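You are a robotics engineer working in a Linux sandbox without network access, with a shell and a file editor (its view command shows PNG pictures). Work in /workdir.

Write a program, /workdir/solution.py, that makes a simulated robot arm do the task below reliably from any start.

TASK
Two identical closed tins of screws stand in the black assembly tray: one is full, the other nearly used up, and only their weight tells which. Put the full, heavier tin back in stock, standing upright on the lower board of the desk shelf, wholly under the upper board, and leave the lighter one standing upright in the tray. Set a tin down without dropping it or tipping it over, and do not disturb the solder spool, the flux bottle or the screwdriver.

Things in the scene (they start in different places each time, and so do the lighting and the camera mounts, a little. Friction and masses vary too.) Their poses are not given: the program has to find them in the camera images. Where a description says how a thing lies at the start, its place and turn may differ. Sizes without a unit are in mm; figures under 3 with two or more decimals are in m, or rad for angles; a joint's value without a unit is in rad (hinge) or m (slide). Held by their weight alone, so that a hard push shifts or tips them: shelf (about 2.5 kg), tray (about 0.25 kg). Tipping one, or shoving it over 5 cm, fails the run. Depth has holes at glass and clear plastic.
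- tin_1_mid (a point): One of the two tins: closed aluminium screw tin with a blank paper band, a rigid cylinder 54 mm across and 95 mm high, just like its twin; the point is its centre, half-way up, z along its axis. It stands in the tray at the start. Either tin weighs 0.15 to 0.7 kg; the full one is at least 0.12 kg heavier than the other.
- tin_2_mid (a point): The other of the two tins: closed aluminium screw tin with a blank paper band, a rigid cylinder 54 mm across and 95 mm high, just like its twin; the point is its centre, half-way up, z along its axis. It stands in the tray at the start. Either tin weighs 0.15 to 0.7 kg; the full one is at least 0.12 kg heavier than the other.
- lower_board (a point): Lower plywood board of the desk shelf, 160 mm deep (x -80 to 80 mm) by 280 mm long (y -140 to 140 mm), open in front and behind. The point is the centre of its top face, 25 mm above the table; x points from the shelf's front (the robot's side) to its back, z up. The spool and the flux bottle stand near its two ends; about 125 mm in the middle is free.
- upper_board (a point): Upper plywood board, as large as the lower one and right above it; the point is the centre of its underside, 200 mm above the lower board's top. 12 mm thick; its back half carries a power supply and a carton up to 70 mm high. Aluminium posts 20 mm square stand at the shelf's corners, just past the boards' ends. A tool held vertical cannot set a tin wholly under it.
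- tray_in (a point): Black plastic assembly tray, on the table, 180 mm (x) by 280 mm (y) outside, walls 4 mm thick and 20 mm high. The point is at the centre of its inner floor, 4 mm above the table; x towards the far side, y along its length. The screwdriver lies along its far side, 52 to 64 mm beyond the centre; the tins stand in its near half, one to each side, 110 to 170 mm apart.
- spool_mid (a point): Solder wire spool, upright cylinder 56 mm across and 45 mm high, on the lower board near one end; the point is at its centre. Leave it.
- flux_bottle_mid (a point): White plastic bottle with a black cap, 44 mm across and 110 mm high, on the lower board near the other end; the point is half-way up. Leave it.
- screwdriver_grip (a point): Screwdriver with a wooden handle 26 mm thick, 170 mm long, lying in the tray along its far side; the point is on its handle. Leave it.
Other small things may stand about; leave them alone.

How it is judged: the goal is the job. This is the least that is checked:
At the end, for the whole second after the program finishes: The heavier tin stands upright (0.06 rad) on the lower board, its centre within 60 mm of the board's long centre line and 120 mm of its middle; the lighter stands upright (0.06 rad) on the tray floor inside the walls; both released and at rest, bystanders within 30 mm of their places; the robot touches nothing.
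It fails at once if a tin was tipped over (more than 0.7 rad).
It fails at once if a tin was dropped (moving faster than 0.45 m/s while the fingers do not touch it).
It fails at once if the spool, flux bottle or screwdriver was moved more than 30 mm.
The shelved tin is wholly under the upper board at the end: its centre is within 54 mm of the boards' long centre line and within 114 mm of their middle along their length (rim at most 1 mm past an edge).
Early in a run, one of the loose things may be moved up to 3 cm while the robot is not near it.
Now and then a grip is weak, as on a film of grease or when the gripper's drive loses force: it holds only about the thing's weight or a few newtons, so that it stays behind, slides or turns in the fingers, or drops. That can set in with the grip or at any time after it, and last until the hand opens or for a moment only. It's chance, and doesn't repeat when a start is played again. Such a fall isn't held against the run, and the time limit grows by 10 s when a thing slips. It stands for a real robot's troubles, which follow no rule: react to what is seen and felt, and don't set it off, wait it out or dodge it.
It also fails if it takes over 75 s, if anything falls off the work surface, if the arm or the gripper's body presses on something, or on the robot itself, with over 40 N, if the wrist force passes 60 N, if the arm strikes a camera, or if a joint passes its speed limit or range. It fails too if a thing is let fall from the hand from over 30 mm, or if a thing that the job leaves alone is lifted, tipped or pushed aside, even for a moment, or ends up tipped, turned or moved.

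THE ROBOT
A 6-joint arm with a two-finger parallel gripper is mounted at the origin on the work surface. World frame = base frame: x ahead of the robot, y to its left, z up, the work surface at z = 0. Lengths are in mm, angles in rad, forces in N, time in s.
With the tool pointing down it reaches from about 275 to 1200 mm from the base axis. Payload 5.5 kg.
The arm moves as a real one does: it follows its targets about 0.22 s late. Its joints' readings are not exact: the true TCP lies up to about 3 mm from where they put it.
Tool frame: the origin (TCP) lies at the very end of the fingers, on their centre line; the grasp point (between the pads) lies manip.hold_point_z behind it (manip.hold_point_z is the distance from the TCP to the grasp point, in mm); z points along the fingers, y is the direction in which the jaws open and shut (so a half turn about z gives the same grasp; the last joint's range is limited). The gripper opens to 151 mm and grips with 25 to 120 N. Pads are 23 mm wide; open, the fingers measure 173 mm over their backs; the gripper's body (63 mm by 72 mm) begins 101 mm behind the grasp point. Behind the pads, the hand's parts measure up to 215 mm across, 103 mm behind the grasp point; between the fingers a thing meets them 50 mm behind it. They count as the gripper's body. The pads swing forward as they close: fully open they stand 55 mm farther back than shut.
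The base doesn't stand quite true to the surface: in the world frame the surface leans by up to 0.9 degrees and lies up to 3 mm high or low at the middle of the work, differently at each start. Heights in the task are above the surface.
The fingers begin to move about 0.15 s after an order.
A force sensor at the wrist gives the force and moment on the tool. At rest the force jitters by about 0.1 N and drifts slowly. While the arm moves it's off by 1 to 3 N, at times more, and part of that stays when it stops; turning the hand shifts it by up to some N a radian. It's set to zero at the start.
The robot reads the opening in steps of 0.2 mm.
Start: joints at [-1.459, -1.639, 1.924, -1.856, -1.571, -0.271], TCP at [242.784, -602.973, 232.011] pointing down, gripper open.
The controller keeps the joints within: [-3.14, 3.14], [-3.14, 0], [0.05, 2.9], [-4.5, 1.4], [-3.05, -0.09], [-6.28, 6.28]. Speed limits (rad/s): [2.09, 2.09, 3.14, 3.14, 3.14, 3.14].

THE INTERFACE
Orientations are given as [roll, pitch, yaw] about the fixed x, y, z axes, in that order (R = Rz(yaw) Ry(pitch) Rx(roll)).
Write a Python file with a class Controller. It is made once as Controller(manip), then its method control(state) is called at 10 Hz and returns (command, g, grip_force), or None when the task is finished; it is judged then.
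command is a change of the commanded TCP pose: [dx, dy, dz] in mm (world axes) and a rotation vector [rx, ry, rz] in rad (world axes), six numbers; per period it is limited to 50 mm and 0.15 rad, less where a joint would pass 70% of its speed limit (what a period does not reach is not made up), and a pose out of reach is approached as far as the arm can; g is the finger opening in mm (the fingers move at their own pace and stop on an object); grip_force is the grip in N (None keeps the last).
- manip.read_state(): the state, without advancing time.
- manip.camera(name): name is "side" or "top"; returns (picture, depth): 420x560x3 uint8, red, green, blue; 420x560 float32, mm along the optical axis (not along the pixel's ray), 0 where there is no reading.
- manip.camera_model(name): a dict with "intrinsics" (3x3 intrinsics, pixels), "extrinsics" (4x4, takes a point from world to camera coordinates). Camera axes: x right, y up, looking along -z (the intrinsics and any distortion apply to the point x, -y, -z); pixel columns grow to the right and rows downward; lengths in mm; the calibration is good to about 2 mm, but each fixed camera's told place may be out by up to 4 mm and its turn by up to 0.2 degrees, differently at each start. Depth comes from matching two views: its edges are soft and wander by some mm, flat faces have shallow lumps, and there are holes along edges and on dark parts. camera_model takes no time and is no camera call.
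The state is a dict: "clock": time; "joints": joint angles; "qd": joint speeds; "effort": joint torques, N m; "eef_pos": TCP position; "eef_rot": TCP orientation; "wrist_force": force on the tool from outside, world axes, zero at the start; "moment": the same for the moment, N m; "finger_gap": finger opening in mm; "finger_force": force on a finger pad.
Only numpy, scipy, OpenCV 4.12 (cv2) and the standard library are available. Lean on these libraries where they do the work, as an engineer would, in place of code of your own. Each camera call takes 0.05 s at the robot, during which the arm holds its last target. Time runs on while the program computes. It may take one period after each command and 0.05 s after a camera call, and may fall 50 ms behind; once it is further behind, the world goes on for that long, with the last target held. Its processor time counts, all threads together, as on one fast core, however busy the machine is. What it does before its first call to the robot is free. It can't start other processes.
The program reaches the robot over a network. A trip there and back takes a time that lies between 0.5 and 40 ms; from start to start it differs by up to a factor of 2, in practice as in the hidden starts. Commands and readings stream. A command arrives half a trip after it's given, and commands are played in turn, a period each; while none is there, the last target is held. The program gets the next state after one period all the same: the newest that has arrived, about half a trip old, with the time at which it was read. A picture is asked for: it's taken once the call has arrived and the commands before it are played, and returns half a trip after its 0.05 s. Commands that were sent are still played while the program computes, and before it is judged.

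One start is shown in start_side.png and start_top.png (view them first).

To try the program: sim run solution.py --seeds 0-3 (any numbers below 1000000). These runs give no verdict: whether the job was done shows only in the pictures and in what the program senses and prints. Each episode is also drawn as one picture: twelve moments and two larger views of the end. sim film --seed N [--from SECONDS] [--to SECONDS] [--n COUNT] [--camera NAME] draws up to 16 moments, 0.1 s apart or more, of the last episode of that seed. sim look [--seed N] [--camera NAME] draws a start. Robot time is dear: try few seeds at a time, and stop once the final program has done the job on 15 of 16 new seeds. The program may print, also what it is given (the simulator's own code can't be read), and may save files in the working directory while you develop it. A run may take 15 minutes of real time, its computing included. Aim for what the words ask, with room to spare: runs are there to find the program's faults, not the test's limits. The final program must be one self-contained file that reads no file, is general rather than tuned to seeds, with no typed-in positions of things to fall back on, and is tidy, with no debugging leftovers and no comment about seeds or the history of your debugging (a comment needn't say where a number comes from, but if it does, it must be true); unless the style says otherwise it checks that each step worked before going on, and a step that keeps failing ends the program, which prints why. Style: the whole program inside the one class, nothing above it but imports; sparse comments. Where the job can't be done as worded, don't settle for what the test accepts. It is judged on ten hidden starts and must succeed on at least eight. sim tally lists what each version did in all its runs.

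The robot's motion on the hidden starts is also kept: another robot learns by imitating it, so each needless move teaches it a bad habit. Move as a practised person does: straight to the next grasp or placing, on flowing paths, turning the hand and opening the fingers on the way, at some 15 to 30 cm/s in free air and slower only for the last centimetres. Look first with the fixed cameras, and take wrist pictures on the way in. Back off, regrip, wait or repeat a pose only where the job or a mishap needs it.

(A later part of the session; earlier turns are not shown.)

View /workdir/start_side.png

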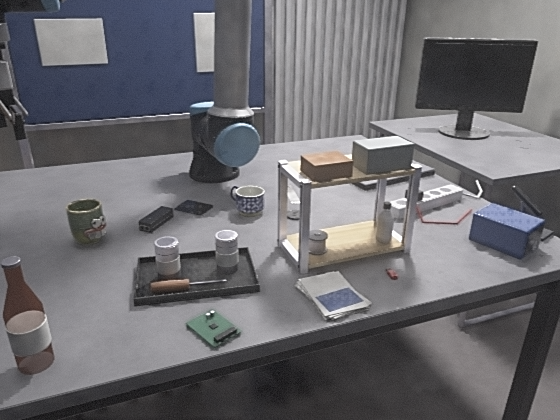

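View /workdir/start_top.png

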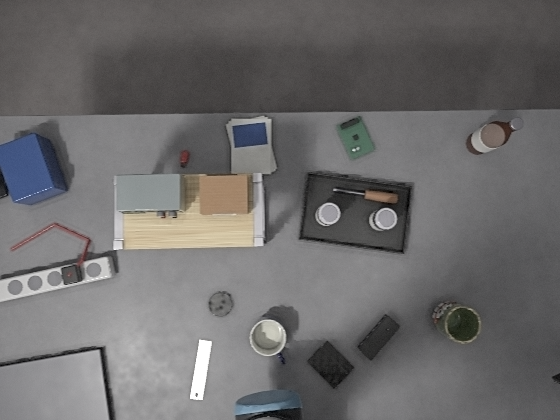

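```bash
cd /workdir; cat > exp1.py <<'E'
import numpy as np, pickle, cv2
from scipy.spatial.transform import Rotation as Ro
def cloud(dep,m):
    K=m['intrinsics'];E=np.linalg.inv(m['extrinsics'])
    v,u=np.mgrid[:420,:560]
    p=np.stack([(u-K[0,2])/K[0,0]*dep,-(v-K[1,2])/K[1,1]*dep,-dep],-1)
    return p@E[:3,:3].T+E[:3,3]
def rot(psi,phi): return Ro.from_euler('xyz',[np.pi,phi-np.pi/2,psi])
class Controller:
    def __init__(s,m): s.m=m;s.gen=s.run();s.log=[];s.pics={};s.tag='';s.g=151;s.f=40
    def control(s,st):
        s.st=st
        c=next(s.gen,None)
        if c is None:
            pickle.dump((s.log,s.pics),open('/workdir/e1.pkl','wb'));return None
        s.log.append((s.tag,st,s.p.copy(),s.g))
        return c,s.g,s.f
    def step(s,p,R):
        c=np.r_[p-s.p,(R*s.R.inv()).as_rotvec()];s.p=p.copy();s.R=R;return c
    def move(s,G,R,T,lin=False):
        p=G+R.apply([0,0,21]);p0=s.p.copy();R0=s.R;rv=(R*R0.inv()).as_rotvec();n=int(T*10)
        for i in range(1,n+1):
            u=i/n
            if not lin:u=u*u*(3-2*u)
            yield s.step(p0+(p-p0)*u,Ro.from_rotvec(rv*u)*R0)
    def wait(s,n):
        for _ in range(n): yield np.zeros(6)
    def pic(s,k): s.pics[k]=(s.st,{n:([s.m.camera(n) for _ in range(2)],s.m.camera_model(n)) for n in('top','side')})
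    def run(s):
        s.p=s.st['eef_pos'].copy();s.R=Ro.from_euler('xyz',s.st['eef_rot'])
        P=cloud(s.m.camera('top')[1],s.m.camera_model('top'))
        n,l,st,c=cv2.connectedComponentsWithStats(((P[...,2]>80)&(P[...,2]<125)).astype(np.uint8))
        T=[np.r_[P[l==k][:,:2].mean(0),np.median(P[l==k][:,2])] for k in range(1,n) if 200<st[k,4]<500]
        T=sorted([t for t in T if 540<t[0]<720 and abs(t[1])<380],key=lambda t:t[1]);print(T)
        phi=np.radians(40);R=rot(0,phi)
        for j,t in enumerate(T):
            G=t-[0,0,32];s.g=90
            s.tag='go';yield from s.move(G+[-40,0,70],R,3 if j==0 else 1.2)
            yield from s.move(G,R,1)
            s.tag='rest';yield from s.wait(10)
            if j==0:s.pic('open')
            s.tag='close';s.g=40;yield from s.wait(12)
            for rep in range(2):
                s.tag='lift';yield from s.move(G+[0,0,25],R,.6)
                s.tag='hold';yield from s.wait(12)
                if rep==0:s.pic('hold%d'%j)
                s.tag='low';yield from s.move(G+[0,0,4],R,.6)
                if rep==0:
                    s.tag='hold';yield from s.wait(10)
            s.tag='touch'
            f0=s.st['wrist_force'][2]
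            for k in range(14):
                yield from s.move(G+[0,0,4-.5*k],R,.1)
                if s.st['wrist_force'][2]-f0>12:break
            s.tag='rest';yield from s.wait(4)
            s.tag='open';s.g=90;yield from s.wait(12)
            s.tag='back';yield from s.move(G+[-40,0,70],R,1)
        R=rot(0,np.radians(20))
        yield from s.move(np.array([800,-300,420.]),R,2.5)
        yield from s.wait(6);s.pic('h90');s.g=54;yield from s.wait(10);s.pic('h54')
E
sim run exp1.py --seeds 0-0; cat > a1.py <<'E'
import pickle,numpy as np
np.set_printoptions(precision=2,suppress=True,linewidth=200)
log,pics=pickle.load(open('e1.pkl','rb'))
for tag,st,p,g in log[:330]:
    print('%5.2f %-5s'%(st['clock'],tag),(p-st['eef_pos']).round(1),'z%.1f'%st['eef_pos'][2],st['wrist_force'],st['moment'].round(3)*10,'%.1f %.0f'%(st['finger_gap'],st['finger_force']))
E
python3 a1.py
```

```text
seed 0: ran (36.19 s)
  peaks (forces smoothed over 0.04 s; joint_speed as a share of its limit): {'wrist_N': 19.0, 'joint_speed': 0.24}
  printed:
    [array([ 663.13465868, -248.10046709,  101.19012375]), array([ 657.76743003, -101.21485637,  102.96309301])]
seed 0 drawn, picture: /workdir/pics/film_13_0.png
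1 run
 0.00 go    [ 1.3  1.2 -0.3] z232.0 [0. 0. 0.] [-0.   -0.01  0.01] 150.7 0
 0.15 go    [ 5.   4.5 -1.4] z232.0 [-0.01 -0.01  0.01] [-0.11  0.07  0.02] 150.7 0
 0.25 go    [10.5  9.4 -2.8] z231.9 [-0.2  -0.33 -0.02] [-0.39  0.4   0.01] 146.3 0
 0.35 go    [16.8 15.1 -4.5] z231.4 [-0.3   0.23  0.43] [-0.63  0.58 -0.05] 134.4 0
 0.45 go    [23.1 20.8 -6.2] z230.3 [-0.15 -0.42  0.42] [-0.47  0.81  0.04] 118.7 0
 0.55 go    [29.2 26.3 -7.8] z228.7 [-0.43 -0.23 -0.66] [-0.28  1.17 -0.02] 100.0 0
 0.65 go    [34.9 31.4 -9.4] z226.7 [-0.58  0.37  0.21] [ 0.08  1.58 -0.14] 90.0 0
 0.75 go    [ 40.   36.1 -10.8] z224.1 [-1.46 -0.99  0.6 ] [0.64 2.37 0.04] 90.0 0
 0.85 go    [ 44.6  40.3 -12. ] z221.0 [-0.14 -1.13  0.25] [ 1.04  2.92 -0.03] 90.0 0
 0.95 go    [ 48.6  44.  -13.1] z217.5 [-0.78 -0.93 -0.53] [ 1.5   3.78 -0.09] 90.0 0
 1.05 go    [ 52.1  47.3 -14. ] z213.6 [-0.34 -0.03  0.33] [2.05 4.66 0.01] 90.0 0
 1.15 go    [ 55.   50.  -14.7] z209.3 [ 0.16 -0.09 -0.01] [ 2.69  5.78 -0.04] 90.0 0
 1.25 go    [ 57.4  52.3 -15.3] z204.8 [-0.64  0.01  0.14] [ 3.04  6.78 -0.01] 90.0 0
 1.35 go    [ 59.2  54.  -15.8] z199.9 [-0.84  0.83 -1.32] [ 3.51  8.01 -0.13] 90.0 0
 1.45 go    [ 60.4  55.3 -16.1] z194.9 [-0.48 -1.02 -0.14] [3.8  9.3  0.02] 90.0 0
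 1.55 go    [ 61.1  56.1 -16.2] z189.7 [-0.56  0.73  0.22] [ 4.09 10.6   0.19] 90.0 0
 1.65 go    [ 61.2  56.4 -16.1] z184.4 [-0.2   0.71  0.84] [ 4.31 11.96  0.04] 90.0 0
 1.75 go    [ 60.8  56.2 -16. ] z179.1 [-0.58  0.83 -0.41] [ 4.55 13.41  0.17] 90.0 0
 1.85 go    [ 59.8  55.6 -15.6] z173.7 [ 0.19 -0.18 -0.59] [ 4.37 14.44  0.01] 90.0 0
 1.95 go    [ 58.3  54.4 -15.2] z168.4 [ 0.76  0.05 -0.73] [ 4.44 15.82  0.29] 90.0 0
 2.05 go    [ 56.2  52.7 -14.5] z163.2 [ 0.74  0.34 -0.03] [ 4.27 17.08  0.34] 90.0 0
 2.15 go    [ 53.6  50.4 -13.9] z158.2 [-1.07  0.72 -0.74] [ 3.82 18.31  0.38] 90.0 0
 2.25 go    [ 50.5  47.7 -13.1] z153.4 [-0.03  0.02  0.44] [ 3.51 19.21  0.39] 90.0 0
 2.35 go    [ 46.8  44.4 -12.1] z148.9 [-0.33  0.16 -0.81] [ 3.14 20.36  0.45] 90.0 0
 2.45 go    [ 42.6  40.5 -11.1] z144.6 [-0.58  0.73 -0.79] [ 2.63 21.28  0.43] 90.0 0
 2.55 go    [37.9 36.1 -9.8] z140.7 [-0.55  0.03 -0.52] [ 2.34 21.85  0.47] 90.0 0
 2.65 go    [32.7 31.1 -8.5] z137.2 [-0.12 -0.03 -0.46] [ 1.87 22.62  0.47] 90.0 0
 2.75 go    [26.9 25.7 -7.1] z134.1 [ 0.14  0.72 -1.4 ] [ 1.41 23.18  0.39] 90.0 0
 2.85 go    [20.6 19.6 -5.4] z131.4 [-0.07 -0.61 -0.2 ] [ 1.07 23.65  0.62] 90.0 0
 2.95 go    [13.7 13.1 -3.5] z129.2 [ 0.1   0.08 -0.32] [ 0.79 24.    0.55] 90.0 0
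 3.05 go    [ 8.8  7.3 -3.9] z127.6 [-0.25 -0.44 -0.24] [ 0.53 24.35  0.5 ] 90.0 0
 3.15 go    [ 7.9  3.6 -8.1] z126.5 [-0.23 -0.06 -0.79] [ 0.21 24.5   0.44] 90.0 0
 3.25 go    [  9.8   1.6 -14.6] z125.2 [-0.5  -0.3   0.01] [ 0.15 24.28  0.38] 90.0 0
 3.35 go    [ 12.7   0.8 -21.3] z122.3 [-0.92 -0.71  0.08] [-0.12 24.58  0.32] 90.0 0
 3.45 go    [ 15.3   0.5 -26.7] z117.4 [-0.97 -0.2   0.46] [ 0.05 24.33  0.21] 90.0 0
 3.55 go    [ 17.    0.4 -29.9] z110.3 [-0.44 -0.66 -0.63] [-0.28 24.59  0.19] 90.0 0
 3.65 go    [ 17.4   0.4 -30.8] z101.6 [-1.   -0.23 -0.6 ] [-0.06 24.72  0.31] 90.0 0
 3.75 go    [ 16.3   0.4 -29. ] z92.0 [-0.57 -0.21 -0.58] [-0.2  24.57  0.27] 90.0 0
 3.85 go    [ 13.9   0.4 -24.6] z82.3 [ 0.02 -0.4  -0.36] [-0.17 24.72  0.29] 90.0 0
 3.95 go    [  9.9   0.3 -17.6] z73.3 [-0.36  0.06 -0.96] [-0.16 24.93  0.14] 90.0 0
 4.05 rest  [  5.7   0.2 -10.2] z65.8 [-0.14 -0.27 -0.8 ] [-0.1  25.1   0.17] 90.0 0
 4.15 rest  [ 2.9  0.1 -5. ] z60.7 [-0.21 -0.42 -0.95] [-0.14 25.    0.2 ] 90.0 0
 4.25 rest  [ 1.3  0.1 -2.2] z57.9 [-0.23 -0.45 -0.47] [-0.05 24.77  0.28] 90.0 0
 4.35 rest  [ 0.6  0.  -0.9] z56.6 [-0.48 -0.42 -0.83] [-0.15 24.85  0.19] 90.0 0
 4.45 rest  [ 0.2 -0.  -0.4] z56.1 [-0.47 -0.13 -0.69] [-0.05 24.7   0.2 ] 90.0 0
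 4.55 rest  [ 0.1  0.  -0.2] z55.8 [-0.44 -0.15 -0.45] [-0.07 24.79  0.15] 90.0 0
 4.65 rest  [ 0.   0.  -0.1] z55.8 [-0.46 -0.21 -0.49] [-0.29 24.68  0.25] 90.0 0
 4.75 rest  [ 0.  0. -0.] z55.7 [-0.54 -0.37 -0.32] [-0.17 24.5   0.25] 90.0 0
 4.85 rest  [ 0.  0. -0.] z55.7 [-0.55 -0.38 -0.47] [-0.11 24.6   0.14] 90.0 0
 4.95 rest  [-0.  0. -0.] z55.7 [-0.56 -0.17 -0.45] [-0.17 24.74  0.16] 90.0 0
 5.05 close [-0.  0. -0.] z55.7 [-0.69 -0.24 -0.39] [-0.04 24.64  0.26] 90.0 0
 5.36 close [-0.  0. -0.] z55.7 [-0.58 -0.25 -0.34] [-0.19 24.81  0.29] 90.0 0
 5.46 close [-0.  0. -0.] z55.7 [-0.42 -0.39 -0.6 ] [-0.14 24.53  0.25] 83.7 0
 5.56 close [-0.  0. -0.] z55.7 [-0.34 -0.29 -0.54] [-0.17 24.77  0.13] 67.8 0
 5.66 close [-0.1  0.1 -0.2] z55.9 [ 0.09  2.41 12.39] [ 6.84 -5.77  6.34] 52.6 42
 5.76 close [-0.2  0.1 -0.4] z56.1 [-0.9  -0.    3.55] [ 2.25 14.5   1.21] 52.6 41
 5.86 close [-0.2  0.1 -0.4] z56.0 [-0.88  0.08  3.56] [ 2.26 14.46  1.14] 52.6 41
 5.96 close [-0.2  0.1 -0.4] z56.1 [-0.97  0.09  3.43] [ 2.24 14.53  1.21] 52.6 41
 6.06 close [-0.2  0.1 -0.4] z56.0 [-0.89 -0.01  3.55] [ 2.14 14.5   1.24] 52.6 41
 6.16 close [-0.2  0.1 -0.4] z56.0 [-0.87  0.02  3.53] [ 2.25 14.56  1.2 ] 52.6 41
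 6.26 close [-0.2  0.1 -0.4] z56.0 [-0.88  0.03  3.52] [ 2.25 14.5   1.19] 52.6 41
 6.36 close [-0.2  0.1 -0.4] z56.1 [-0.88  0.    3.48] [ 2.19 14.68  1.11] 52.6 41
 6.46 lift  [-0.2  0.1  1.5] z56.0 [-0.91 -0.03  3.49] [ 2.26 14.57  1.24] 52.6 41
 6.56 lift  [-0.2  0.1  6.1] z56.1 [-0.52 -0.36  1.85] [ 1.26 17.64  0.62] 52.6 41
 6.66 lift  [ 0.1 -0.  11.8] z56.4 [-0.28 -0.11 -3.16] [-0.04 32.1   0.39] 52.6 42
 6.76 lift  [ 0.2 -0.1 15.7] z58.6 [-0.64 -0.28 -3.05] [ 0.05 31.93  0.14] 52.6 42
 6.86 lift  [ 0.1 -0.1 16.3] z62.6 [-0.35 -0.29 -2.66] [-0.07 31.75  0.18] 52.6 42
 6.96 lift  [ 0.1 -0.1 13.1] z67.6 [-0.74 -0.38 -2.65] [ 0.04 31.36  0.31] 52.6 42
 7.06 hold  [ 0.1 -0.   8. ] z72.7 [-0.62 -0.26 -2.32] [ 0.07 30.85  0.22] 52.6 42
 7.16 hold  [ 0.1 -0.   4.2] z76.5 [-0.3   0.22 -1.84] [-0.17 30.78  0.3 ] 52.6 42
 7.26 hold  [ 0.1 -0.   2. ] z78.7 [-0.42 -0.06 -2.82] [-0.06 30.95  0.3 ] 52.6 42
 7.36 hold  [ 0.1 -0.1  1. ] z79.7 [-0.35 -0.32 -2.75] [-0.05 31.22  0.34] 52.6 42
 7.46 hold  [ 0.1 -0.1  0.5] z80.2 [-0.48 -0.22 -2.77] [-0.07 31.13  0.17] 52.6 42
 7.56 hold  [ 0.1 -0.1  0.4] z80.3 [-0.28 -0.27 -2.88] [ 0.04 31.31  0.31] 52.6 42
 7.66 hold  [ 0.1 -0.1  0.3] z80.4 [-0.29 -0.16 -2.92] [-0.04 31.27  0.26] 52.6 42
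 7.76 hold  [ 0.1 -0.1  0.3] z80.4 [-0.3  -0.12 -2.95] [ 0.   31.21  0.28] 52.6 42
 7.86 hold  [ 0.1 -0.1  0.3] z80.4 [-0.31 -0.24 -2.9 ] [-0.11 31.28  0.19] 52.6 42
 7.96 hold  [ 0.1 -0.1  0.3] z80.4 [-0.28 -0.22 -2.92] [-0.04 31.25  0.27] 52.6 42
 8.06 hold  [ 0.1 -0.1  0.3] z80.4 [-0.26 -0.19 -2.97] [-0.02 31.39  0.21] 52.6 42
 8.16 hold  [ 0.1 -0.1  0.2] z80.4 [-0.27 -0.22 -2.91] [-0.09 31.39  0.19] 52.6 42
 8.26 low   [ 0.1 -0.1 -1.3] z80.4 [-0.19 -0.17 -2.85] [-0.04 31.28  0.23] 52.6 42
 8.57 low   [ 0.1 -0.1 -5.1] z80.4 [-0.25 -0.19 -2.8 ] [-0.05 31.23  0.22] 52.6 42
 8.67 low   [ 0.1 -0.1 -9.6] z79.8 [-0.43 -0.44 -2.71] [-0.13 30.89  0.12] 52.6 42
 8.77 low   [  0.1  -0.1 -12.7] z77.8 [ 0.   -0.2  -2.58] [ 0.05 30.91  0.28] 52.6 42
 8.87 low   [  0.1  -0.  -13.2] z74.5 [-0.72 -0.17 -2.86] [-0.02 30.94  0.26] 52.6 42
 8.97 low   [  0.1  -0.1 -10.5] z70.2 [-0.77 -0.79 -2.24] [-0.08 31.22  0.2 ] 52.6 42
 9.07 hold  [ 0.1 -0.1 -6.3] z66.0 [-0.82 -0.53 -2.82] [-0.03 31.56  0.09] 52.6 42
 9.17 hold  [ 0.1 -0.1 -3. ] z62.7 [-0.35 -0.25 -3.04] [-0.06 31.86  0.27] 52.6 42
 9.27 hold  [ 0.2 -0.1 -1.2] z60.9 [-0.26 -0.23 -2.72] [ 0.11 31.48  0.22] 52.6 42
 9.37 hold  [ 0.1 -0.1 -0.4] z60.1 [-0.31 -0.16 -2.77] [-0.03 31.41  0.26] 52.6 42
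 9.47 hold  [ 0.1 -0.1 -0. ] z59.7 [-0.44 -0.3  -2.69] [-0.03 31.34  0.36] 52.6 42
 9.57 hold  [ 0.1 -0.1  0.1] z59.6 [-0.39 -0.25 -2.67] [-0.07 31.27  0.28] 52.6 42
 9.67 hold  [ 0.1 -0.1  0.2] z59.5 [-0.57 -0.34 -2.7 ] [-0.14 31.14  0.4 ] 52.6 42
 9.77 hold  [ 0.1 -0.1  0.2] z59.5 [-0.57 -0.26 -2.64] [-0.   31.23  0.32] 52.6 42
 9.87 hold  [ 0.1 -0.1  0.2] z59.5 [-0.51 -0.31 -2.78] [-0.06 31.37  0.26] 52.6 42
 9.97 hold  [ 0.1 -0.1  0.2] z59.4 [-0.55 -0.35 -2.79] [-0.08 31.3   0.19] 52.6 42
10.07 lift  [ 0.1 -0.1  1.8] z59.5 [-0.54 -0.38 -2.6 ] [-0.1  31.47  0.22] 52.6 42
10.17 lift  [ 0.1 -0.1  5.6] z59.5 [-0.61 -0.2  -2.79] [-0.03 31.55  0.12] 52.6 42
10.27 lift  [ 0.2 -0.1 10.1] z60.1 [-0.67 -0.35 -3.14] [-0.12 31.72  0.13] 52.6 42
10.37 lift  [ 0.2 -0.1 13.2] z62.0 [-0.49 -0.53 -3.21] [-0.1  31.62  0.28] 52.6 42
10.47 lift  [ 0.2 -0.1 13.7] z65.4 [-0.15  0.12 -3.04] [-0.09 31.63  0.26] 52.6 42
10.57 lift  [ 0.1 -0.1 11. ] z69.7 [-0.47 -0.5  -2.7 ] [ 0.02 31.28  0.19] 52.6 42
10.67 hold  [ 0.1 -0.   6.8] z73.9 [-0.07 -0.53 -2.07] [-0.02 30.89  0.18] 52.6 42
10.77 hold  [ 0.1 -0.1  3.5] z77.2 [-0.84 -0.37 -2.26] [ 0.03 30.85  0.17] 52.6 42
10.87 hold  [ 0.1 -0.1  1.7] z79.0 [-0.7  -0.3  -2.56] [-0.1  30.99  0.23] 52.6 42
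10.97 hold  [ 0.1 -0.1  0.9] z79.8 [-0.44 -0.09 -2.82] [-0.14 31.19  0.28] 52.6 42
11.07 hold  [ 0.1 -0.1  0.5] z80.2 [-0.38 -0.14 -2.96] [-0.02 31.22  0.25] 52.6 42
11.17 hold  [ 0.1 -0.1  0.4] z80.3 [-0.63 -0.2  -2.94] [-0.13 31.39  0.2 ] 52.6 42
11.27 hold  [ 0.1 -0.1  0.3] z80.4 [-0.55 -0.21 -2.94] [-0.02 31.26  0.22] 52.6 42
11.37 hold  [ 0.1 -0.1  0.3] z80.4 [-0.66 -0.23 -2.91] [-0.17 31.41  0.21] 52.6 42
11.47 hold  [ 0.1 -0.1  0.3] z80.4 [-0.63 -0.21 -3.04] [-0.12 31.36  0.13] 52.6 42
11.57 hold  [ 0.1 -0.1  0.3] z80.4 [-0.55 -0.18 -2.95] [-0.04 31.47  0.16] 52.6 42
11.67 hold  [ 0.1 -0.1  0.3] z80.4 [-0.62 -0.32 -2.95] [-0.02 31.31  0.27] 52.6 42
11.77 hold  [ 0.1 -0.1  0.3] z80.4 [-0.56 -0.25 -3.02] [-0.18 31.36  0.29] 52.6 42
11.87 low   [ 0.1 -0.1 -1.3] z80.4 [-0.65 -0.27 -2.91] [ 0.01 31.49  0.32] 52.6 42
11.97 low   [ 0.1 -0.1 -5.2] z80.4 [-0.57 -0.17 -2.9 ] [-0.04 31.28  0.3 ] 52.6 42
12.07 low   [ 0.1 -0.1 -9.6] z79.8 [-0.35 -0.35 -2.69] [-0.11 30.83  0.22] 52.6 42
12.17 low   [  0.1  -0.1 -12.7] z77.8 [-0.52 -0.29 -2.75] [-0.08 30.88  0.34] 52.6 42
12.27 low   [  0.1  -0.  -13.2] z74.5 [-0.74  0.01 -2.63] [-0.07 30.99  0.22] 52.6 42
12.37 low   [  0.1  -0.  -10.5] z70.2 [-0.45  0.03 -2.92] [ 0.02 31.24  0.24] 52.6 42
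12.47 touch [ 0.1 -0.1 -6.3] z65.9 [-0.7   0.32 -2.73] [-0.01 31.62  0.25] 52.6 42
12.57 touch [ 0.1 -0.1 -3.5] z62.7 [-0.47  0.38 -3.03] [ 0.01 31.76  0.32] 52.6 42
12.67 touch [ 0.1 -0.1 -2.2] z60.9 [-0.71 -0.34 -2.92] [-0.21 31.61  0.18] 52.6 42
12.77 touch [ 0.1 -0.1 -1.7] z59.9 [-0.49 -0.16 -2.65] [ 0.02 31.45  0.2 ] 52.6 42
12.87 touch [ 0.1 -0.1 -1.5] z59.2 [-0.47 -0.23 -2.62] [ 0.1  31.19  0.18] 52.6 42
12.97 touch [ 0.1 -0.1 -1.4] z58.6 [-0.32 -0.38 -2.42] [-0.11 31.33  0.23] 52.6 42
13.07 touch [ 0.1 -0.1 -1.4] z58.0 [-0.23 -0.13 -2.57] [-0.06 31.19  0.08] 52.6 42
13.17 touch [ 0.1 -0.1 -1.4] z57.5 [-0.48 -0.16 -2.48] [-0.09 31.23  0.25] 52.6 42
13.27 touch [ 0.1 -0.1 -1.4] z57.0 [-0.6  -0.17 -2.72] [-0.01 31.31  0.25] 52.6 42
13.37 touch [ 0.1 -0.1 -1.3] z56.5 [-0.6  -0.21 -2.65] [ 0.09 31.26  0.24] 52.6 42
13.47 touch [ 0.1 -0.1 -1.4] z56.1 [-1.34  0.1   0.62] [ 1.22 23.46  0.99] 52.6 42
13.57 touch [-0.1  0.  -1.8] z56.0 [-2.18  0.51  5.23] [ 3.39 12.13  2.19] 52.6 42
13.67 rest  [-0.4  0.1 -1.8] z55.9 [-2.65  0.77  9.87] [5.22 0.68 3.34] 52.6 43
13.77 rest  [-0.6  0.3 -1.7] z55.9 [-3.27  1.14 14.25] [ 7.14 -9.86  4.47] 52.6 43
13.87 rest  [-0.8  0.3 -1.6] z55.8 [-3.64  1.42 16.5 ] [  8.31 -15.58   5.21] 52.6 43
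13.97 rest  [-0.8  0.4 -1.6] z55.8 [-3.84  1.51 17.5 ] [  8.86 -18.14   5.51] 52.6 43
14.07 open  [-0.9  0.4 -1.6] z55.8 [-3.84  1.71 17.84] [  9.09 -19.     5.89] 52.6 44
14.17 open  [-0.9  0.4 -1.6] z55.8 [-4.15  1.83 18.23] [  9.35 -19.38   6.19] 52.6 44
14.27 open  [-0.4  0.3 -0.8] z55.0 [-0.95 -0.41 -0.55] [ 0.27 25.23  0.14] 58.9 0
14.37 open  [-0.   0.  -0.1] z54.3 [-0.76 -0.18 -0.29] [-0.03 24.95  0.25] 75.1 0
14.47 open  [-0.  0. -0.] z54.2 [-0.53 -0.35 -0.27] [-0.12 24.52  0.19] 89.5 0
14.57 open  [-0.  0. -0.] z54.2 [-0.44 -0.34 -0.28] [-0.1  24.61  0.09] 90.0 0
14.67 open  [-0.  0. -0.] z54.2 [-0.5  -0.36 -0.32] [-0.07 24.7   0.17] 90.0 0
14.77 open  [-0.  0. -0.] z54.2 [-0.42 -0.28 -0.39] [-0.11 24.66  0.15] 90.0 0
14.87 open  [-0.  0. -0.] z54.2 [-0.57 -0.22 -0.42] [-0.18 24.7   0.16] 90.0 0
14.97 open  [-0.  0. -0.] z54.2 [-0.52 -0.35 -0.35] [-0.04 24.69  0.16] 90.0 0
15.07 open  [-0.  0. -0.] z54.2 [-0.51 -0.26 -0.42] [-0.08 24.61  0.17] 90.0 0
15.17 open  [-0.  0. -0.] z54.2 [-0.56 -0.27 -0.35] [-0.26 24.52  0.19] 90.0 0
15.27 back  [-1.1  0.   2. ] z54.2 [-0.45 -0.34 -0.36] [-0.16 24.6   0.11] 90.0 0
15.37 back  [-4.1  0.1  7.4] z54.3 [-0.46 -0.33 -0.65] [-0.23 24.69  0.15] 90.0 0
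15.47 back  [-8.1  0.  14.5] z55.1 [-0.33 -0.27 -0.87] [-0.06 24.89  0.1 ] 90.0 0
15.57 back  [-12.    0.   21.6] z57.8 [ 0.05 -0.46 -0.95] [-0.09 24.97  0.23] 90.0 0
15.67 back  [-15.1   0.1  27.1] z62.9 [ 0.43 -0.25 -1.22] [-0.08 25.02  0.2 ] 90.0 0
15.77 back  [-17.    0.1  30.3] z70.2 [-0.04 -0.29 -0.82] [-0.13 24.94  0.18] 90.0 0
15.87 back  [-17.5   0.3  31.1] z79.2 [ 0.09  0.28 -1.05] [-0.06 24.81  0.28] 90.0 0
15.97 back  [-16.5   0.3  29.2] z89.0 [-0.37  0.12 -0.91] [-0.09 24.66  0.2 ] 90.0 0
16.07 back  [-14.1   0.4  24.8] z98.9 [-0.06 -0.58 -0.2 ] [-0.02 24.5   0.18] 90.0 0
16.17 back  [-10.1   0.4  17.6] z108.1 [-0.71 -0.51 -0.2 ] [-0.11 24.47  0.24] 90.0 0
16.27 go    [-6.   3.2 10.1] z115.6 [-0.47 -0.64 -0.13] [-0.07 24.3   0.12] 90.0 0
16.37 go    [-3.4 11.   5. ] z120.8 [-0.69 -1.03 -0.09] [-0.58 24.22 -0.24] 90.0 0
16.47 go    [-2.2 21.8  2.3] z123.6 [-0.69 -0.86 -0.11] [-0.78 24.5  -0.72] 90.0 0
16.57 go    [-1.9 32.9  1.2] z125.0 [-0.66 -0.9  -0.29] [-1.1  24.48 -0.77] 90.0 0
16.67 go    [-1.9 42.4  0.8] z125.5 [-0.6  -0.71  0.05] [-1.04 24.59 -0.76] 90.0 0
16.77 go    [-2.1 49.5  0.7] z125.9 [-0.88 -0.87 -0.25] [-0.73 24.57 -0.63] 90.0 0
16.87 go    [-2.3 53.6  0.7] z126.1 [-0.04 -1.06 -0.28] [-0.51 24.68 -0.39] 90.0 0
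16.97 go    [-2.4 54.6  0.7] z126.3 [-0.75 -0.96 -0.32] [-0.39 24.65 -0.04] 90.0 0
17.07 go    [-2.4 52.5  0.7] z126.5 [-0.44 -1.27 -0.36] [-0.11 24.54  0.18] 90.0 0
17.17 go    [-2.2 47.2  0.7] z126.7 [-0.52  0.21  0.22] [-0.08 24.55  0.4 ] 90.0 0
17.27 go    [-1.9 38.7  0.6] z126.8 [-0.58 -0.15  0.13] [ 0.41 24.65  0.74] 90.0 0
17.37 go    [-1.4 27.   0.5] z127.0 [-0.46  0.13 -0.82] [ 0.4  24.54  0.92] 90.0 0
17.47 go    [ 0.3 15.4 -1.7] z127.2 [-0.21  0.41 -0.85] [ 0.8  24.68  1.15] 90.0 0
17.57 go    [ 3.7  7.5 -7. ] z127.2 [-0.77  1.41 -1.11] [ 0.68 24.62  1.1 ] 90.0 0
17.67 go    [  7.9   3.3 -14.1] z126.5 [-1.06  0.3  -0.07] [ 0.3  24.47  0.66] 90.0 0
17.77 go    [ 11.9   1.5 -21.1] z124.0 [-1.03 -0.01 -0.19] [ 0.07 24.31  0.38] 90.0 0
17.87 go    [ 15.    0.7 -26.6] z119.1 [-0.53  0.24 -0.08] [-0.15 24.44  0.26] 90.0 0
17.97 go    [ 16.8   0.5 -30. ] z112.1 [-0.73  0.46  0.45] [-0.12 24.49  0.31] 90.0 0
18.07 go    [ 17.2   0.4 -30.9] z103.4 [-0.79  0.42 -0.08] [-0.1  24.45  0.3 ] 90.0 0
18.17 go    [ 16.2   0.5 -29.2] z93.9 [-0.59 -0.46 -0.85] [-0.12 24.72  0.18] 90.0 0
18.27 go    [ 13.7   0.4 -24.8] z84.2 [-0.48 -0.46 -0.81] [-0.02 24.65  0.14] 90.0 0
18.37 go    [  9.8   0.4 -17.7] z75.2 [-0.19 -0.42  0.13] [-0.11 24.93  0.05] 90.0 0
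18.47 rest  [  5.6   0.3 -10.2] z67.7 [-0.14 -0.17 -1.24] [-0.15 24.99  0.13] 90.0 0
18.57 rest  [ 2.8  0.2 -5. ] z62.5 [-0.51  0.04 -0.53] [ 0.02 24.89  0.12] 90.0 0
18.67 rest  [ 1.3  0.1 -2.2] z59.7 [-0.46 -0.28 -0.93] [-0.15 24.98  0.14] 90.0 0
18.77 rest  [ 0.5  0.1 -0.9] z58.4 [-0.59 -0.25 -0.46] [-0.18 24.76  0.16] 90.0 0
18.87 rest  [ 0.2  0.  -0.4] z57.9 [-0.5  -0.1  -0.48] [-0.09 24.58  0.21] 90.0 0
18.97 rest  [ 0.1 -0.  -0.2] z57.6 [-0.49 -0.23 -0.47] [-0.13 24.47  0.16] 90.0 0
19.07 rest  [ 0.   0.  -0.1] z57.5 [-0.45 -0.35 -0.45] [-0.29 24.73  0.08] 90.0 0
19.17 rest  [ 0.  0. -0.] z57.5 [-0.31 -0.25 -0.4 ] [-0.16 24.58 -0.04] 90.0 0
19.27 rest  [ 0.  0. -0.] z57.5 [-0.38 -0.29 -0.44] [-0.05 24.61  0.12] 90.0 0
19.37 rest  [ 0. -0. -0.] z57.5 [-0.49 -0.31 -0.42] [-0.09 24.8   0.2 ] 90.0 0
19.47 close [-0.  0. -0.] z57.5 [-0.46 -0.33 -0.39] [-0.21 24.57  0.06] 90.0 0
19.57 close [-0. -0. -0.] z57.5 [-0.4  -0.36 -0.32] [-0.14 24.62  0.13] 90.0 0
19.67 close [-0.  0. -0.] z57.5 [-0.28 -0.19 -0.57] [ 0.   24.56  0.22] 83.7 0
19.77 close [-0.  0. -0.] z57.5 [-0.16 -0.28 -0.52] [-0.21 24.73  0.18] 67.8 0
19.87 close [-0.2  0.1 -0.3] z57.7 [ 0.01  1.29 12.34] [ 6.   -9.53  4.73] 52.6 43
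19.97 close [-0.3  0.1 -0.4] z57.9 [-1.48  0.15  4.89] [ 3.19 12.3   1.53] 52.6 42
20.07 close [-0.3  0.1 -0.4] z57.9 [-1.48  0.2   4.71] [ 3.32 12.6   1.48] 52.6 42
20.17 close [-0.3  0.1 -0.4] z57.9 [-1.57  0.21  4.78] [ 3.29 12.63  1.52] 52.6 42
20.27 close [-0.3  0.1 -0.4] z57.9 [-1.51  0.32  4.72] [ 3.36 12.49  1.49] 52.6 42
20.37 close [-0.3  0.1 -0.4] z57.9 [-1.54  0.18  4.83] [ 3.25 12.57  1.32] 52.6 42
20.47 close [-0.3  0.1 -0.4] z57.9 [-1.56  0.15  4.74] [ 3.11 12.59  1.45] 52.6 42
20.57 close [-0.3  0.1 -0.4] z57.9 [-1.55  0.23  4.71] [ 3.26 12.56  1.34] 52.6 42
20.67 lift  [-0.3  0.1  1.4] z57.9 [-1.49  0.29  4.75] [ 3.24 12.62  1.48] 52.6 42
20.77 lift  [-0.2  0.1  6. ] z57.9 [-0.9   0.15  3.04] [ 2.77 15.6   0.99] 52.6 42
20.87 lift  [ 0.1 -0.  11.8] z58.1 [-0.37 -0.29 -6.66] [-0.16 41.91  0.15] 52.6 42
20.97 lift  [ 0.4 -0.2 16. ] z59.9 [-0.28 -0.44 -7.1 ] [ 0.2  42.64  0.43] 52.6 42
21.07 lift  [ 0.4 -0.2 16.7] z63.9 [-0.29 -0.44 -6.54] [ 0.12 42.13  0.39] 52.6 42
21.17 lift  [ 0.4 -0.2 13.5] z69.0 [-0.1  -0.22 -6.17] [ 0.16 41.63  0.33] 52.6 42
21.27 hold  [ 0.3 -0.2  8.4] z74.0 [-0.15 -0.04 -5.92] [ 0.01 40.97  0.36] 52.6 42
21.37 hold  [ 0.3 -0.2  4.6] z77.9 [-0.56 -0.13 -5.71] [ 0.03 40.82  0.32] 52.6 42
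21.47 hold  [ 0.3 -0.2  2.4] z80.1 [-0.55 -0.22 -6.26] [ 0.17 41.23  0.57] 52.6 42
21.57 hold  [ 0.4 -0.2  1.4] z81.1 [-0.35  0.1  -6.5 ] [-0.09 41.44  0.26] 52.6 42
21.67 hold  [ 0.4 -0.2  0.9] z81.5 [-0.36 -0.03 -6.57] [ 0.13 41.5   0.08] 52.6 42
21.77 hold  [ 0.4 -0.2  0.8] z81.7 [-0.31  0.08 -6.46] [ 0.13 41.85  0.39] 52.6 42
21.87 hold  [ 0.4 -0.2  0.7] z81.7 [-0.3  -0.08 -6.38] [ 0.18 41.7   0.37] 52.6 42
21.97 hold  [ 0.4 -0.2  0.7] z81.8 [-0.34 -0.08 -6.45] [ 0.12 41.48  0.3 ] 52.6 42
22.07 hold  [ 0.4 -0.2  0.7] z81.8 [-0.28 -0.08 -6.38] [ 0.13 41.79  0.32] 52.6 42
22.17 hold  [ 0.4 -0.2  0.7] z81.8 [-0.43 -0.08 -6.47] [ 0.12 41.76  0.3 ] 52.6 42
22.27 hold  [ 0.4 -0.2  0.7] z81.8 [-0.41 -0.02 -6.43] [ 0.12 41.7   0.32] 52.6 42
22.37 hold  [ 0.4 -0.2  0.7] z81.8 [-0.35  0.08 -6.42] [ 0.11 41.78  0.41] 52.6 42
22.47 low   [ 0.4 -0.2 -0.9] z81.8 [-0.47 -0.07 -6.59] [ 0.13 41.72  0.4 ] 52.6 42
22.77 low   [ 0.4 -0.2 -4.7] z81.7 [-0.41 -0.12 -6.4 ] [ 0.16 41.48  0.29] 52.6 42
22.88 low   [ 0.4 -0.2 -9.2] z81.1 [-0.35  0.28 -6.08] [ 0.2  41.3   0.35] 52.6 42
22.98 low   [  0.4  -0.2 -12.2] z79.1 [-0.81 -0.17 -6.21] [ 0.09 41.25  0.3 ] 52.6 42
23.07 low   [  0.4  -0.2 -12.8] z75.8 [-0.75 -0.39 -5.64] [ 0.11 41.15  0.3 ] 52.6 42
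23.18 low   [  0.3  -0.2 -10.1] z71.6 [-1.07  0.14 -6.54] [-0.04 41.68  0.13] 52.6 42
23.27 hold  [ 0.4 -0.2 -5.9] z67.3 [-0.65 -0.14 -6.62] [ 0.02 42.21  0.35] 52.6 42
23.38 hold  [ 0.4 -0.2 -2.6] z64.1 [-0.46 -0.03 -6.58] [ 0.15 42.28  0.27] 52.6 42
23.48 hold  [ 0.4 -0.2 -0.8] z62.3 [-0.48 -0.29 -6.48] [ 0.11 42.05  0.36] 52.6 42
23.57 hold  [ 0.4 -0.2  0. ] z61.4 [-0.28 -0.19 -6.36] [ 0.09 41.79  0.42] 52.6 42
23.68 hold  [ 0.4 -0.2  0.4] z61.1 [-0.73 -0.33 -6.21] [ 0.11 41.7   0.36] 52.6 42
23.77 hold  [ 0.4 -0.2  0.5] z60.9 [-0.51 -0.21 -6.14] [ 0.11 41.62  0.17] 52.6 42
23.88 hold  [ 0.4 -0.2  0.6] z60.9 [-0.48 -0.28 -5.98] [-0.02 41.62  0.2 ] 52.6 42
23.98 hold  [ 0.4 -0.2  0.6] z60.8 [-0.55 -0.32 -6.29] [ 0.06 41.74  0.13] 52.6 42
24.07 hold  [ 0.4 -0.2  0.6] z60.8 [-0.42 -0.2  -6.4 ] [ 0.07 41.76  0.32] 52.6 42
24.18 hold  [ 0.4 -0.2  0.6] z60.8 [-0.52 -0.2  -6.29] [-0.06 41.6   0.36] 52.6 42
24.27 lift  [ 0.4 -0.2  2.2] z60.8 [-0.48 -0.28 -6.33] [ 0.09 41.72  0.28] 52.6 42
24.38 lift  [ 0.4 -0.2  6. ] z60.9 [-0.55 -0.21 -6.45] [-0.07 41.95  0.25] 52.6 42
24.48 lift  [ 0.4 -0.2 10.5] z61.5 [-0.72 -0.3  -6.6 ] [ 0.03 42.29  0.31] 52.6 42
24.57 lift  [ 0.4 -0.2 13.6] z63.4 [-0.27 -0.09 -6.62] [-0.01 42.25  0.26] 52.6 42
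24.68 lift  [ 0.4 -0.2 14.1] z66.8 [-0.71  0.06 -6.39] [ 0.18 42.02  0.38] 52.6 42
24.77 lift  [ 0.4 -0.2 11.4] z71.0 [-0.76 -0.26 -6.37] [ 0.11 41.79  0.33] 52.6 42
24.88 hold  [ 0.4 -0.2  7.2] z75.3 [-0.68  0.1  -6.01] [ 0.16 41.25  0.47] 52.6 42
24.98 hold  [ 0.3 -0.2  3.9] z78.5 [-0.49 -0.29 -6.12] [ 0.08 41.17  0.39] 52.6 42
25.07 hold  [ 0.4 -0.2  2.1] z80.4 [-0.32 -0.18 -6.24] [ 0.06 41.39  0.36] 52.6 42
25.18 hold  [ 0.4 -0.2  1.3] z81.2 [-0.55 -0.25 -6.31] [ 0.17 41.63  0.37] 52.6 42
25.27 hold  [ 0.4 -0.2  0.9] z81.6 [-0.52 -0.17 -6.28] [ 0.05 41.6   0.37] 52.6 42
25.38 hold  [ 0.4 -0.2  0.8] z81.7 [-0.48 -0.13 -6.43] [ 0.11 41.53  0.3 ] 52.6 42
25.48 hold  [ 0.4 -0.2  0.7] z81.7 [-0.37 -0.06 -6.51] [ 0.14 41.6   0.32] 52.6 42
25.57 hold  [ 0.4 -0.2  0.7] z81.8 [-0.47 -0.14 -6.39] [ 0.19 41.68  0.35] 52.6 42
25.68 hold  [ 0.4 -0.2  0.7] z81.8 [-0.46 -0.13 -6.42] [ 0.01 41.73  0.31] 52.6 42
25.77 hold  [ 0.4 -0.2  0.7] z81.8 [-0.4  -0.09 -6.38] [ 0.07 41.81  0.41] 52.6 42
25.88 hold  [ 0.4 -0.2  0.7] z81.8 [-0.49 -0.04 -6.29] [ 0.13 41.68  0.26] 52.6 42
25.98 hold  [ 0.4 -0.2  0.7] z81.8 [-0.58 -0.14 -6.34] [-0.09 41.74  0.29] 52.6 42
26.07 low   [ 0.4 -0.2 -0.9] z81.8 [-0.42 -0.16 -6.41] [ 0.11 41.76  0.28] 52.6 42
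26.18 low   [ 0.4 -0.2 -4.7] z81.7 [-0.47 -0.11 -6.36] [ 0.01 41.49  0.37] 52.6 42
26.27 low   [ 0.4 -0.2 -9.2] z81.1 [-0.73 -0.2  -6.05] [-0.03 41.15  0.35] 52.6 42
26.38 low   [  0.4  -0.2 -12.2] z79.1 [-0.31 -0.68 -5.89] [ 0.08 41.21  0.44] 52.6 42
26.48 low   [  0.4  -0.2 -12.8] z75.8 [-0.5  -0.39 -6.02] [ 0.04 41.37  0.22] 52.6 42
26.57 low   [  0.4  -0.2 -10.1] z71.6 [-0.39 -0.38 -6.28] [-0.05 41.62  0.3 ] 52.6 42
26.68 touch [ 0.4 -0.2 -5.9] z67.3 [-0.63  0.26 -6.47] [ 0.05 42.26  0.44] 52.6 42
26.77 touch [ 0.4 -0.2 -3.1] z64.1 [-0.68 -0.35 -6.76] [ 0.06 42.34  0.19] 52.6 42
26.88 touch [ 0.4 -0.2 -1.8] z62.3 [-0.74 -0.21 -6.45] [ 0.16 42.06  0.46] 52.6 42
26.98 touch [ 0.4 -0.2 -1.3] z61.2 [-0.65 -0.2  -6.27] [ 0.1  41.8   0.29] 52.6 42
27.07 touch [ 0.4 -0.2 -1.1] z60.5 [-0.3  -0.14 -6.32] [ 0.11 41.67  0.29] 52.6 42
27.18 touch [ 0.4 -0.2 -1. ] z60.0 [-0.48 -0.13 -6.2 ] [ 0.15 41.74  0.4 ] 52.6 42
27.27 touch [ 0.4 -0.2 -1. ] z59.4 [-0.31 -0.11 -6.37] [ 0.12 41.81  0.32] 52.6 42
27.38 touch [ 0.4 -0.2 -1. ] z58.9 [-0.39 -0.09 -6.39] [ 0.14 41.64  0.34] 52.6 42
27.48 touch [ 0.4 -0.2 -1. ] z58.4 [-0.55  0.05 -6.17] [ 0.11 41.53  0.43] 52.6 42
27.57 touch [ 0.3 -0.2 -1.1] z58.1 [-1.23  0.22 -2.39] [ 1.54 32.79  1.02] 52.6 42
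27.68 touch [ 0.1 -0.1 -1.5] z58.0 [-2.17  0.46  2.03] [ 3.08 21.55  1.95] 52.6 43
27.77 rest  [-0.2 -0.  -1.4] z57.9 [-2.99  0.62  6.81] [ 4.57 10.19  2.95] 52.6 43
27.88 rest  [-0.4  0.1 -1.3] z57.8 [-3.73  0.86 11.12] [ 6.4  -0.22  4.  ] 52.6 44
27.98 rest  [-0.6  0.1 -1.3] z57.8 [-4.17  1.18 13.28] [ 7.34 -5.87  4.56] 52.6 44
28.07 rest  [-0.7  0.1 -1.3] z57.8 [-4.21  1.26 14.58] [ 7.77 -8.44  4.98] 52.6 44
28.18 open  [-0.7  0.2 -1.3] z57.7 [-4.24  1.28 14.8 ] [ 8.07 -9.5   5.07] 52.6 44
28.27 open  [-0.7  0.2 -1.3] z57.7 [-4.57  1.35 15.1 ] [ 8.19 -9.6   5.29] 52.6 44
28.38 open  [-0.4  0.2 -0.6] z57.1 [-0.5  -0.11 -0.29] [-0.15 25.09  0.23] 58.9 0
28.48 open  [-0.   0.  -0.1] z56.5 [-0.72 -0.3  -0.27] [ 0.05 24.8   0.31] 75.1 0
28.57 open  [-0.  0. -0.] z56.5 [-0.23 -0.18 -0.25] [-0.01 24.63  0.17] 89.5 0
28.68 open  [-0.  0. -0.] z56.5 [-0.34 -0.2  -0.35] [-0.23 24.69  0.15] 90.0 0
28.77 open  [-0.  0. -0.] z56.5 [-0.4  -0.09 -0.46] [-0.14 24.8   0.24] 90.0 0
28.88 open  [-0.  0. -0.] z56.5 [-0.31 -0.18 -0.47] [-0.15 24.65  0.1 ] 90.0 0
28.98 open  [-0.  0. -0.] z56.5 [-0.39 -0.08 -0.45] [-0.06 24.66  0.25] 90.0 0
29.07 open  [-0.  0. -0.] z56.5 [-0.26 -0.23 -0.41] [-0.12 24.68  0.05] 90.0 0
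29.18 open  [-0.  0. -0.] z56.5 [-0.34 -0.2  -0.36] [-0.14 24.66  0.18] 90.0 0
29.27 open  [-0. -0. -0.] z56.5 [-0.37 -0.23 -0.4 ] [-0.06 24.61  0.29] 90.0 0
29.38 back  [-1.1  0.   2. ] z56.5 [-0.43 -0.16 -0.41] [-0.08 24.62  0.22] 90.0 0
29.48 back  [-4.1  0.1  7.3] z56.5 [-0.23 -0.15 -0.58] [-0.16 24.75  0.04] 90.0 0
29.57 back  [-8.1  0.1 14.4] z57.4 [-0.5  -0.11 -0.91] [ 0.03 24.82  0.05] 90.0 0
29.68 back  [-12.    0.   21.4] z60.0 [-0.35 -0.14 -1.2 ] [-0.11 24.92  0.12] 90.0 0
29.77 back  [-15.1   0.1  26.8] z65.1 [-0.55  0.49 -0.64] [-0.08 25.02  0.21] 90.0 0
29.88 back  [-17.    0.2  30.1] z72.4 [-0.06  0.13 -1.3 ] [-0.05 25.01  0.3 ] 90.0 0
29.98 back  [-17.6   0.3  30.8] z81.4 [ 0.19  0.55 -1.22] [-0.01 24.81  0.14] 90.0 0
30.07 back  [-16.6   0.4  28.9] z91.2 [-0.29 -0.29 -0.36] [-0.21 24.57  0.21] 90.0 0
30.18 back  [-14.2   0.4  24.5] z101.0 [-0.22 -0.49  0.42] [-0.13 24.63  0.14] 90.0 0
30.27 back  [-10.2   0.4  17.4] z110.1 [-0.2  -0.21 -0.41] [-0.03 24.43  0.33] 90.0 0
30.38 back  [-5.1 -0.6 11.2] z117.6 [-0.44  0.02 -0.58] [-0.25 24.24  0.34] 90.0 0
30.48 back  [ 0.3 -3.4  9.9] z122.7 [-0.92 -0.15 -0.27] [-0.03 24.41  0.16] 90.0 0
30.57 back  [ 5.6 -7.4 12.8] z126.0 [-0.62 -0.5  -0.57] [ 0.12 25.13  0.53] 90.0 0
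30.68 back  [ 10.5 -11.8  18. ] z129.1 [-0.95 -0.08 -0.49] [ 0.33 25.21  0.64] 90.0 0
30.77 back  [ 14.9 -16.3  23.8] z133.4 [-1.02  0.62 -0.77] [-0.01 25.43  0.54] 90.0 0
30.88 back  [ 18.9 -20.4  29.5] z139.4 [-1.1   0.28 -0.63] [ 0.08 25.72  0.51] 90.0 0
30.98 back  [ 22.4 -24.2  34.8] z147.3 [-0.91  0.13 -0.21] [ 0.09 25.87  0.5 ] 90.0 0
31.07 back  [ 25.5 -27.4  39.5] z156.9 [-1.05 -0.12 -0.69] [ 0.23 25.99  0.61] 90.0 0
31.18 back  [ 28.  -30.2  43.5] z168.3 [-0.81  0.32 -0.82] [ 0.1  26.07  0.49] 90.0 0
31.27 back  [ 30.2 -32.5  46.9] z181.0 [-0.7   1.11 -1.42] [ 0.03 26.37  0.49] 90.0 0
31.38 back  [ 31.9 -34.4  49.6] z195.0 [-0.85 -0.18 -1.13] [ 0.01 26.53  0.42] 90.0 0
31.48 back  [ 33.1 -35.7  51.5] z210.1 [-0.81  0.15  0.13] [-0.17 26.78  0.44] 90.0 0
31.57 back  [ 33.9 -36.6  52.7] z226.0 [-0.72 -0.18 -0.25] [-0.18 26.97  0.24] 90.0 0
31.68 back  [ 34.3 -37.   53.3] z242.4 [ 0.01  0.27 -0.47] [ 0.03 27.54  0.35] 90.0 0
31.77 back  [ 34.3 -36.9  53.2] z259.2 [ 0.13  0.36 -0.61] [-0.08 27.56  0.38] 90.0 0
31.88 back  [ 33.7 -36.3  52.4] z276.1 [-1.05  0.5  -0.32] [-0.12 27.92  0.18] 90.0 0
31.98 back  [ 32.8 -35.3  50.8] z293.0 [-1.21 -0.07 -0.42] [-0.13 28.21  0.02] 90.0 0
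32.08 back  [ 31.4 -33.8  48.7] z309.6 [-0.24  0.3  -0.16] [-0.2  28.38  0.03] 90.0 0
32.17 back  [ 29.6 -31.8  45.8] z325.6 [-0.55  0.1   0.64] [-0.26 28.64  0.09] 90.0 0
32.27 back  [ 27.3 -29.3  42.2] z340.9 [-0.46 -0.67 -1.44] [-0.42 28.69 -0.03] 90.0 0
32.38 back  [ 24.6 -26.3  38. ] z355.3 [-0.09 -0.69 -0.3 ] [-0.33 28.96 -0.12] 90.0 0
32.48 back  [ 21.4 -22.9  33. ] z368.4 [0.01 0.25 0.95] [-0.37 29.08 -0.09] 90.0 0
32.58 back  [ 17.8 -19.   27.4] z380.2 [-0.42 -0.29  0.27] [-0.32 29.05 -0.08] 90.0 0
32.67 back  [ 13.7 -14.6  21.1] z390.4 [-0.36 -0.54  0.05] [-0.37 29.16 -0.17] 90.0 0
32.77 back  [ 9.2 -9.8 14.1] z398.7 [ 0.16 -0.41  0.37] [-0.33 29.34 -0.28] 90.0 0
32.88 back  [ 5.1 -5.4  7.9] z404.9 [ 0.24 -0.99 -0.66] [-0.48 29.35 -0.35] 90.0 0
32.98 back  [ 2.5 -2.6  3.8] z409.0 [-0.04 -0.4  -0.14] [-0.25 29.46 -0.24] 90.0 0
33.08 back  [ 1.1 -1.1  1.7] z411.1 [-0.01 -0.2  -0.27] [-0.39 29.62  0.02] 90.0 0
33.17 back  [ 0.5 -0.5  0.7] z412.1 [ 0.03 -0.17 -0.32] [-0.19 29.88  0.16] 90.0 0
33.27 back  [ 0.2 -0.2  0.3] z412.5 [ 0.04 -0.09 -0.5 ] [-0.22 30.19  0.31] 90.0 0
33.38 back  [ 0.1 -0.1  0.1] z412.7 [-0.17 -0.09 -0.44] [-0.27 30.18  0.29] 90.0 0
33.48 back  [ 0.  -0.   0.1] z412.8 [-0.19 -0.09 -0.53] [-0.2  30.17  0.14] 90.0 0
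33.78 back  [-0.  0. -0.] z412.8 [-0.23 -0.08 -0.67] [-0.23 30.2   0.28] 90.0 0
```

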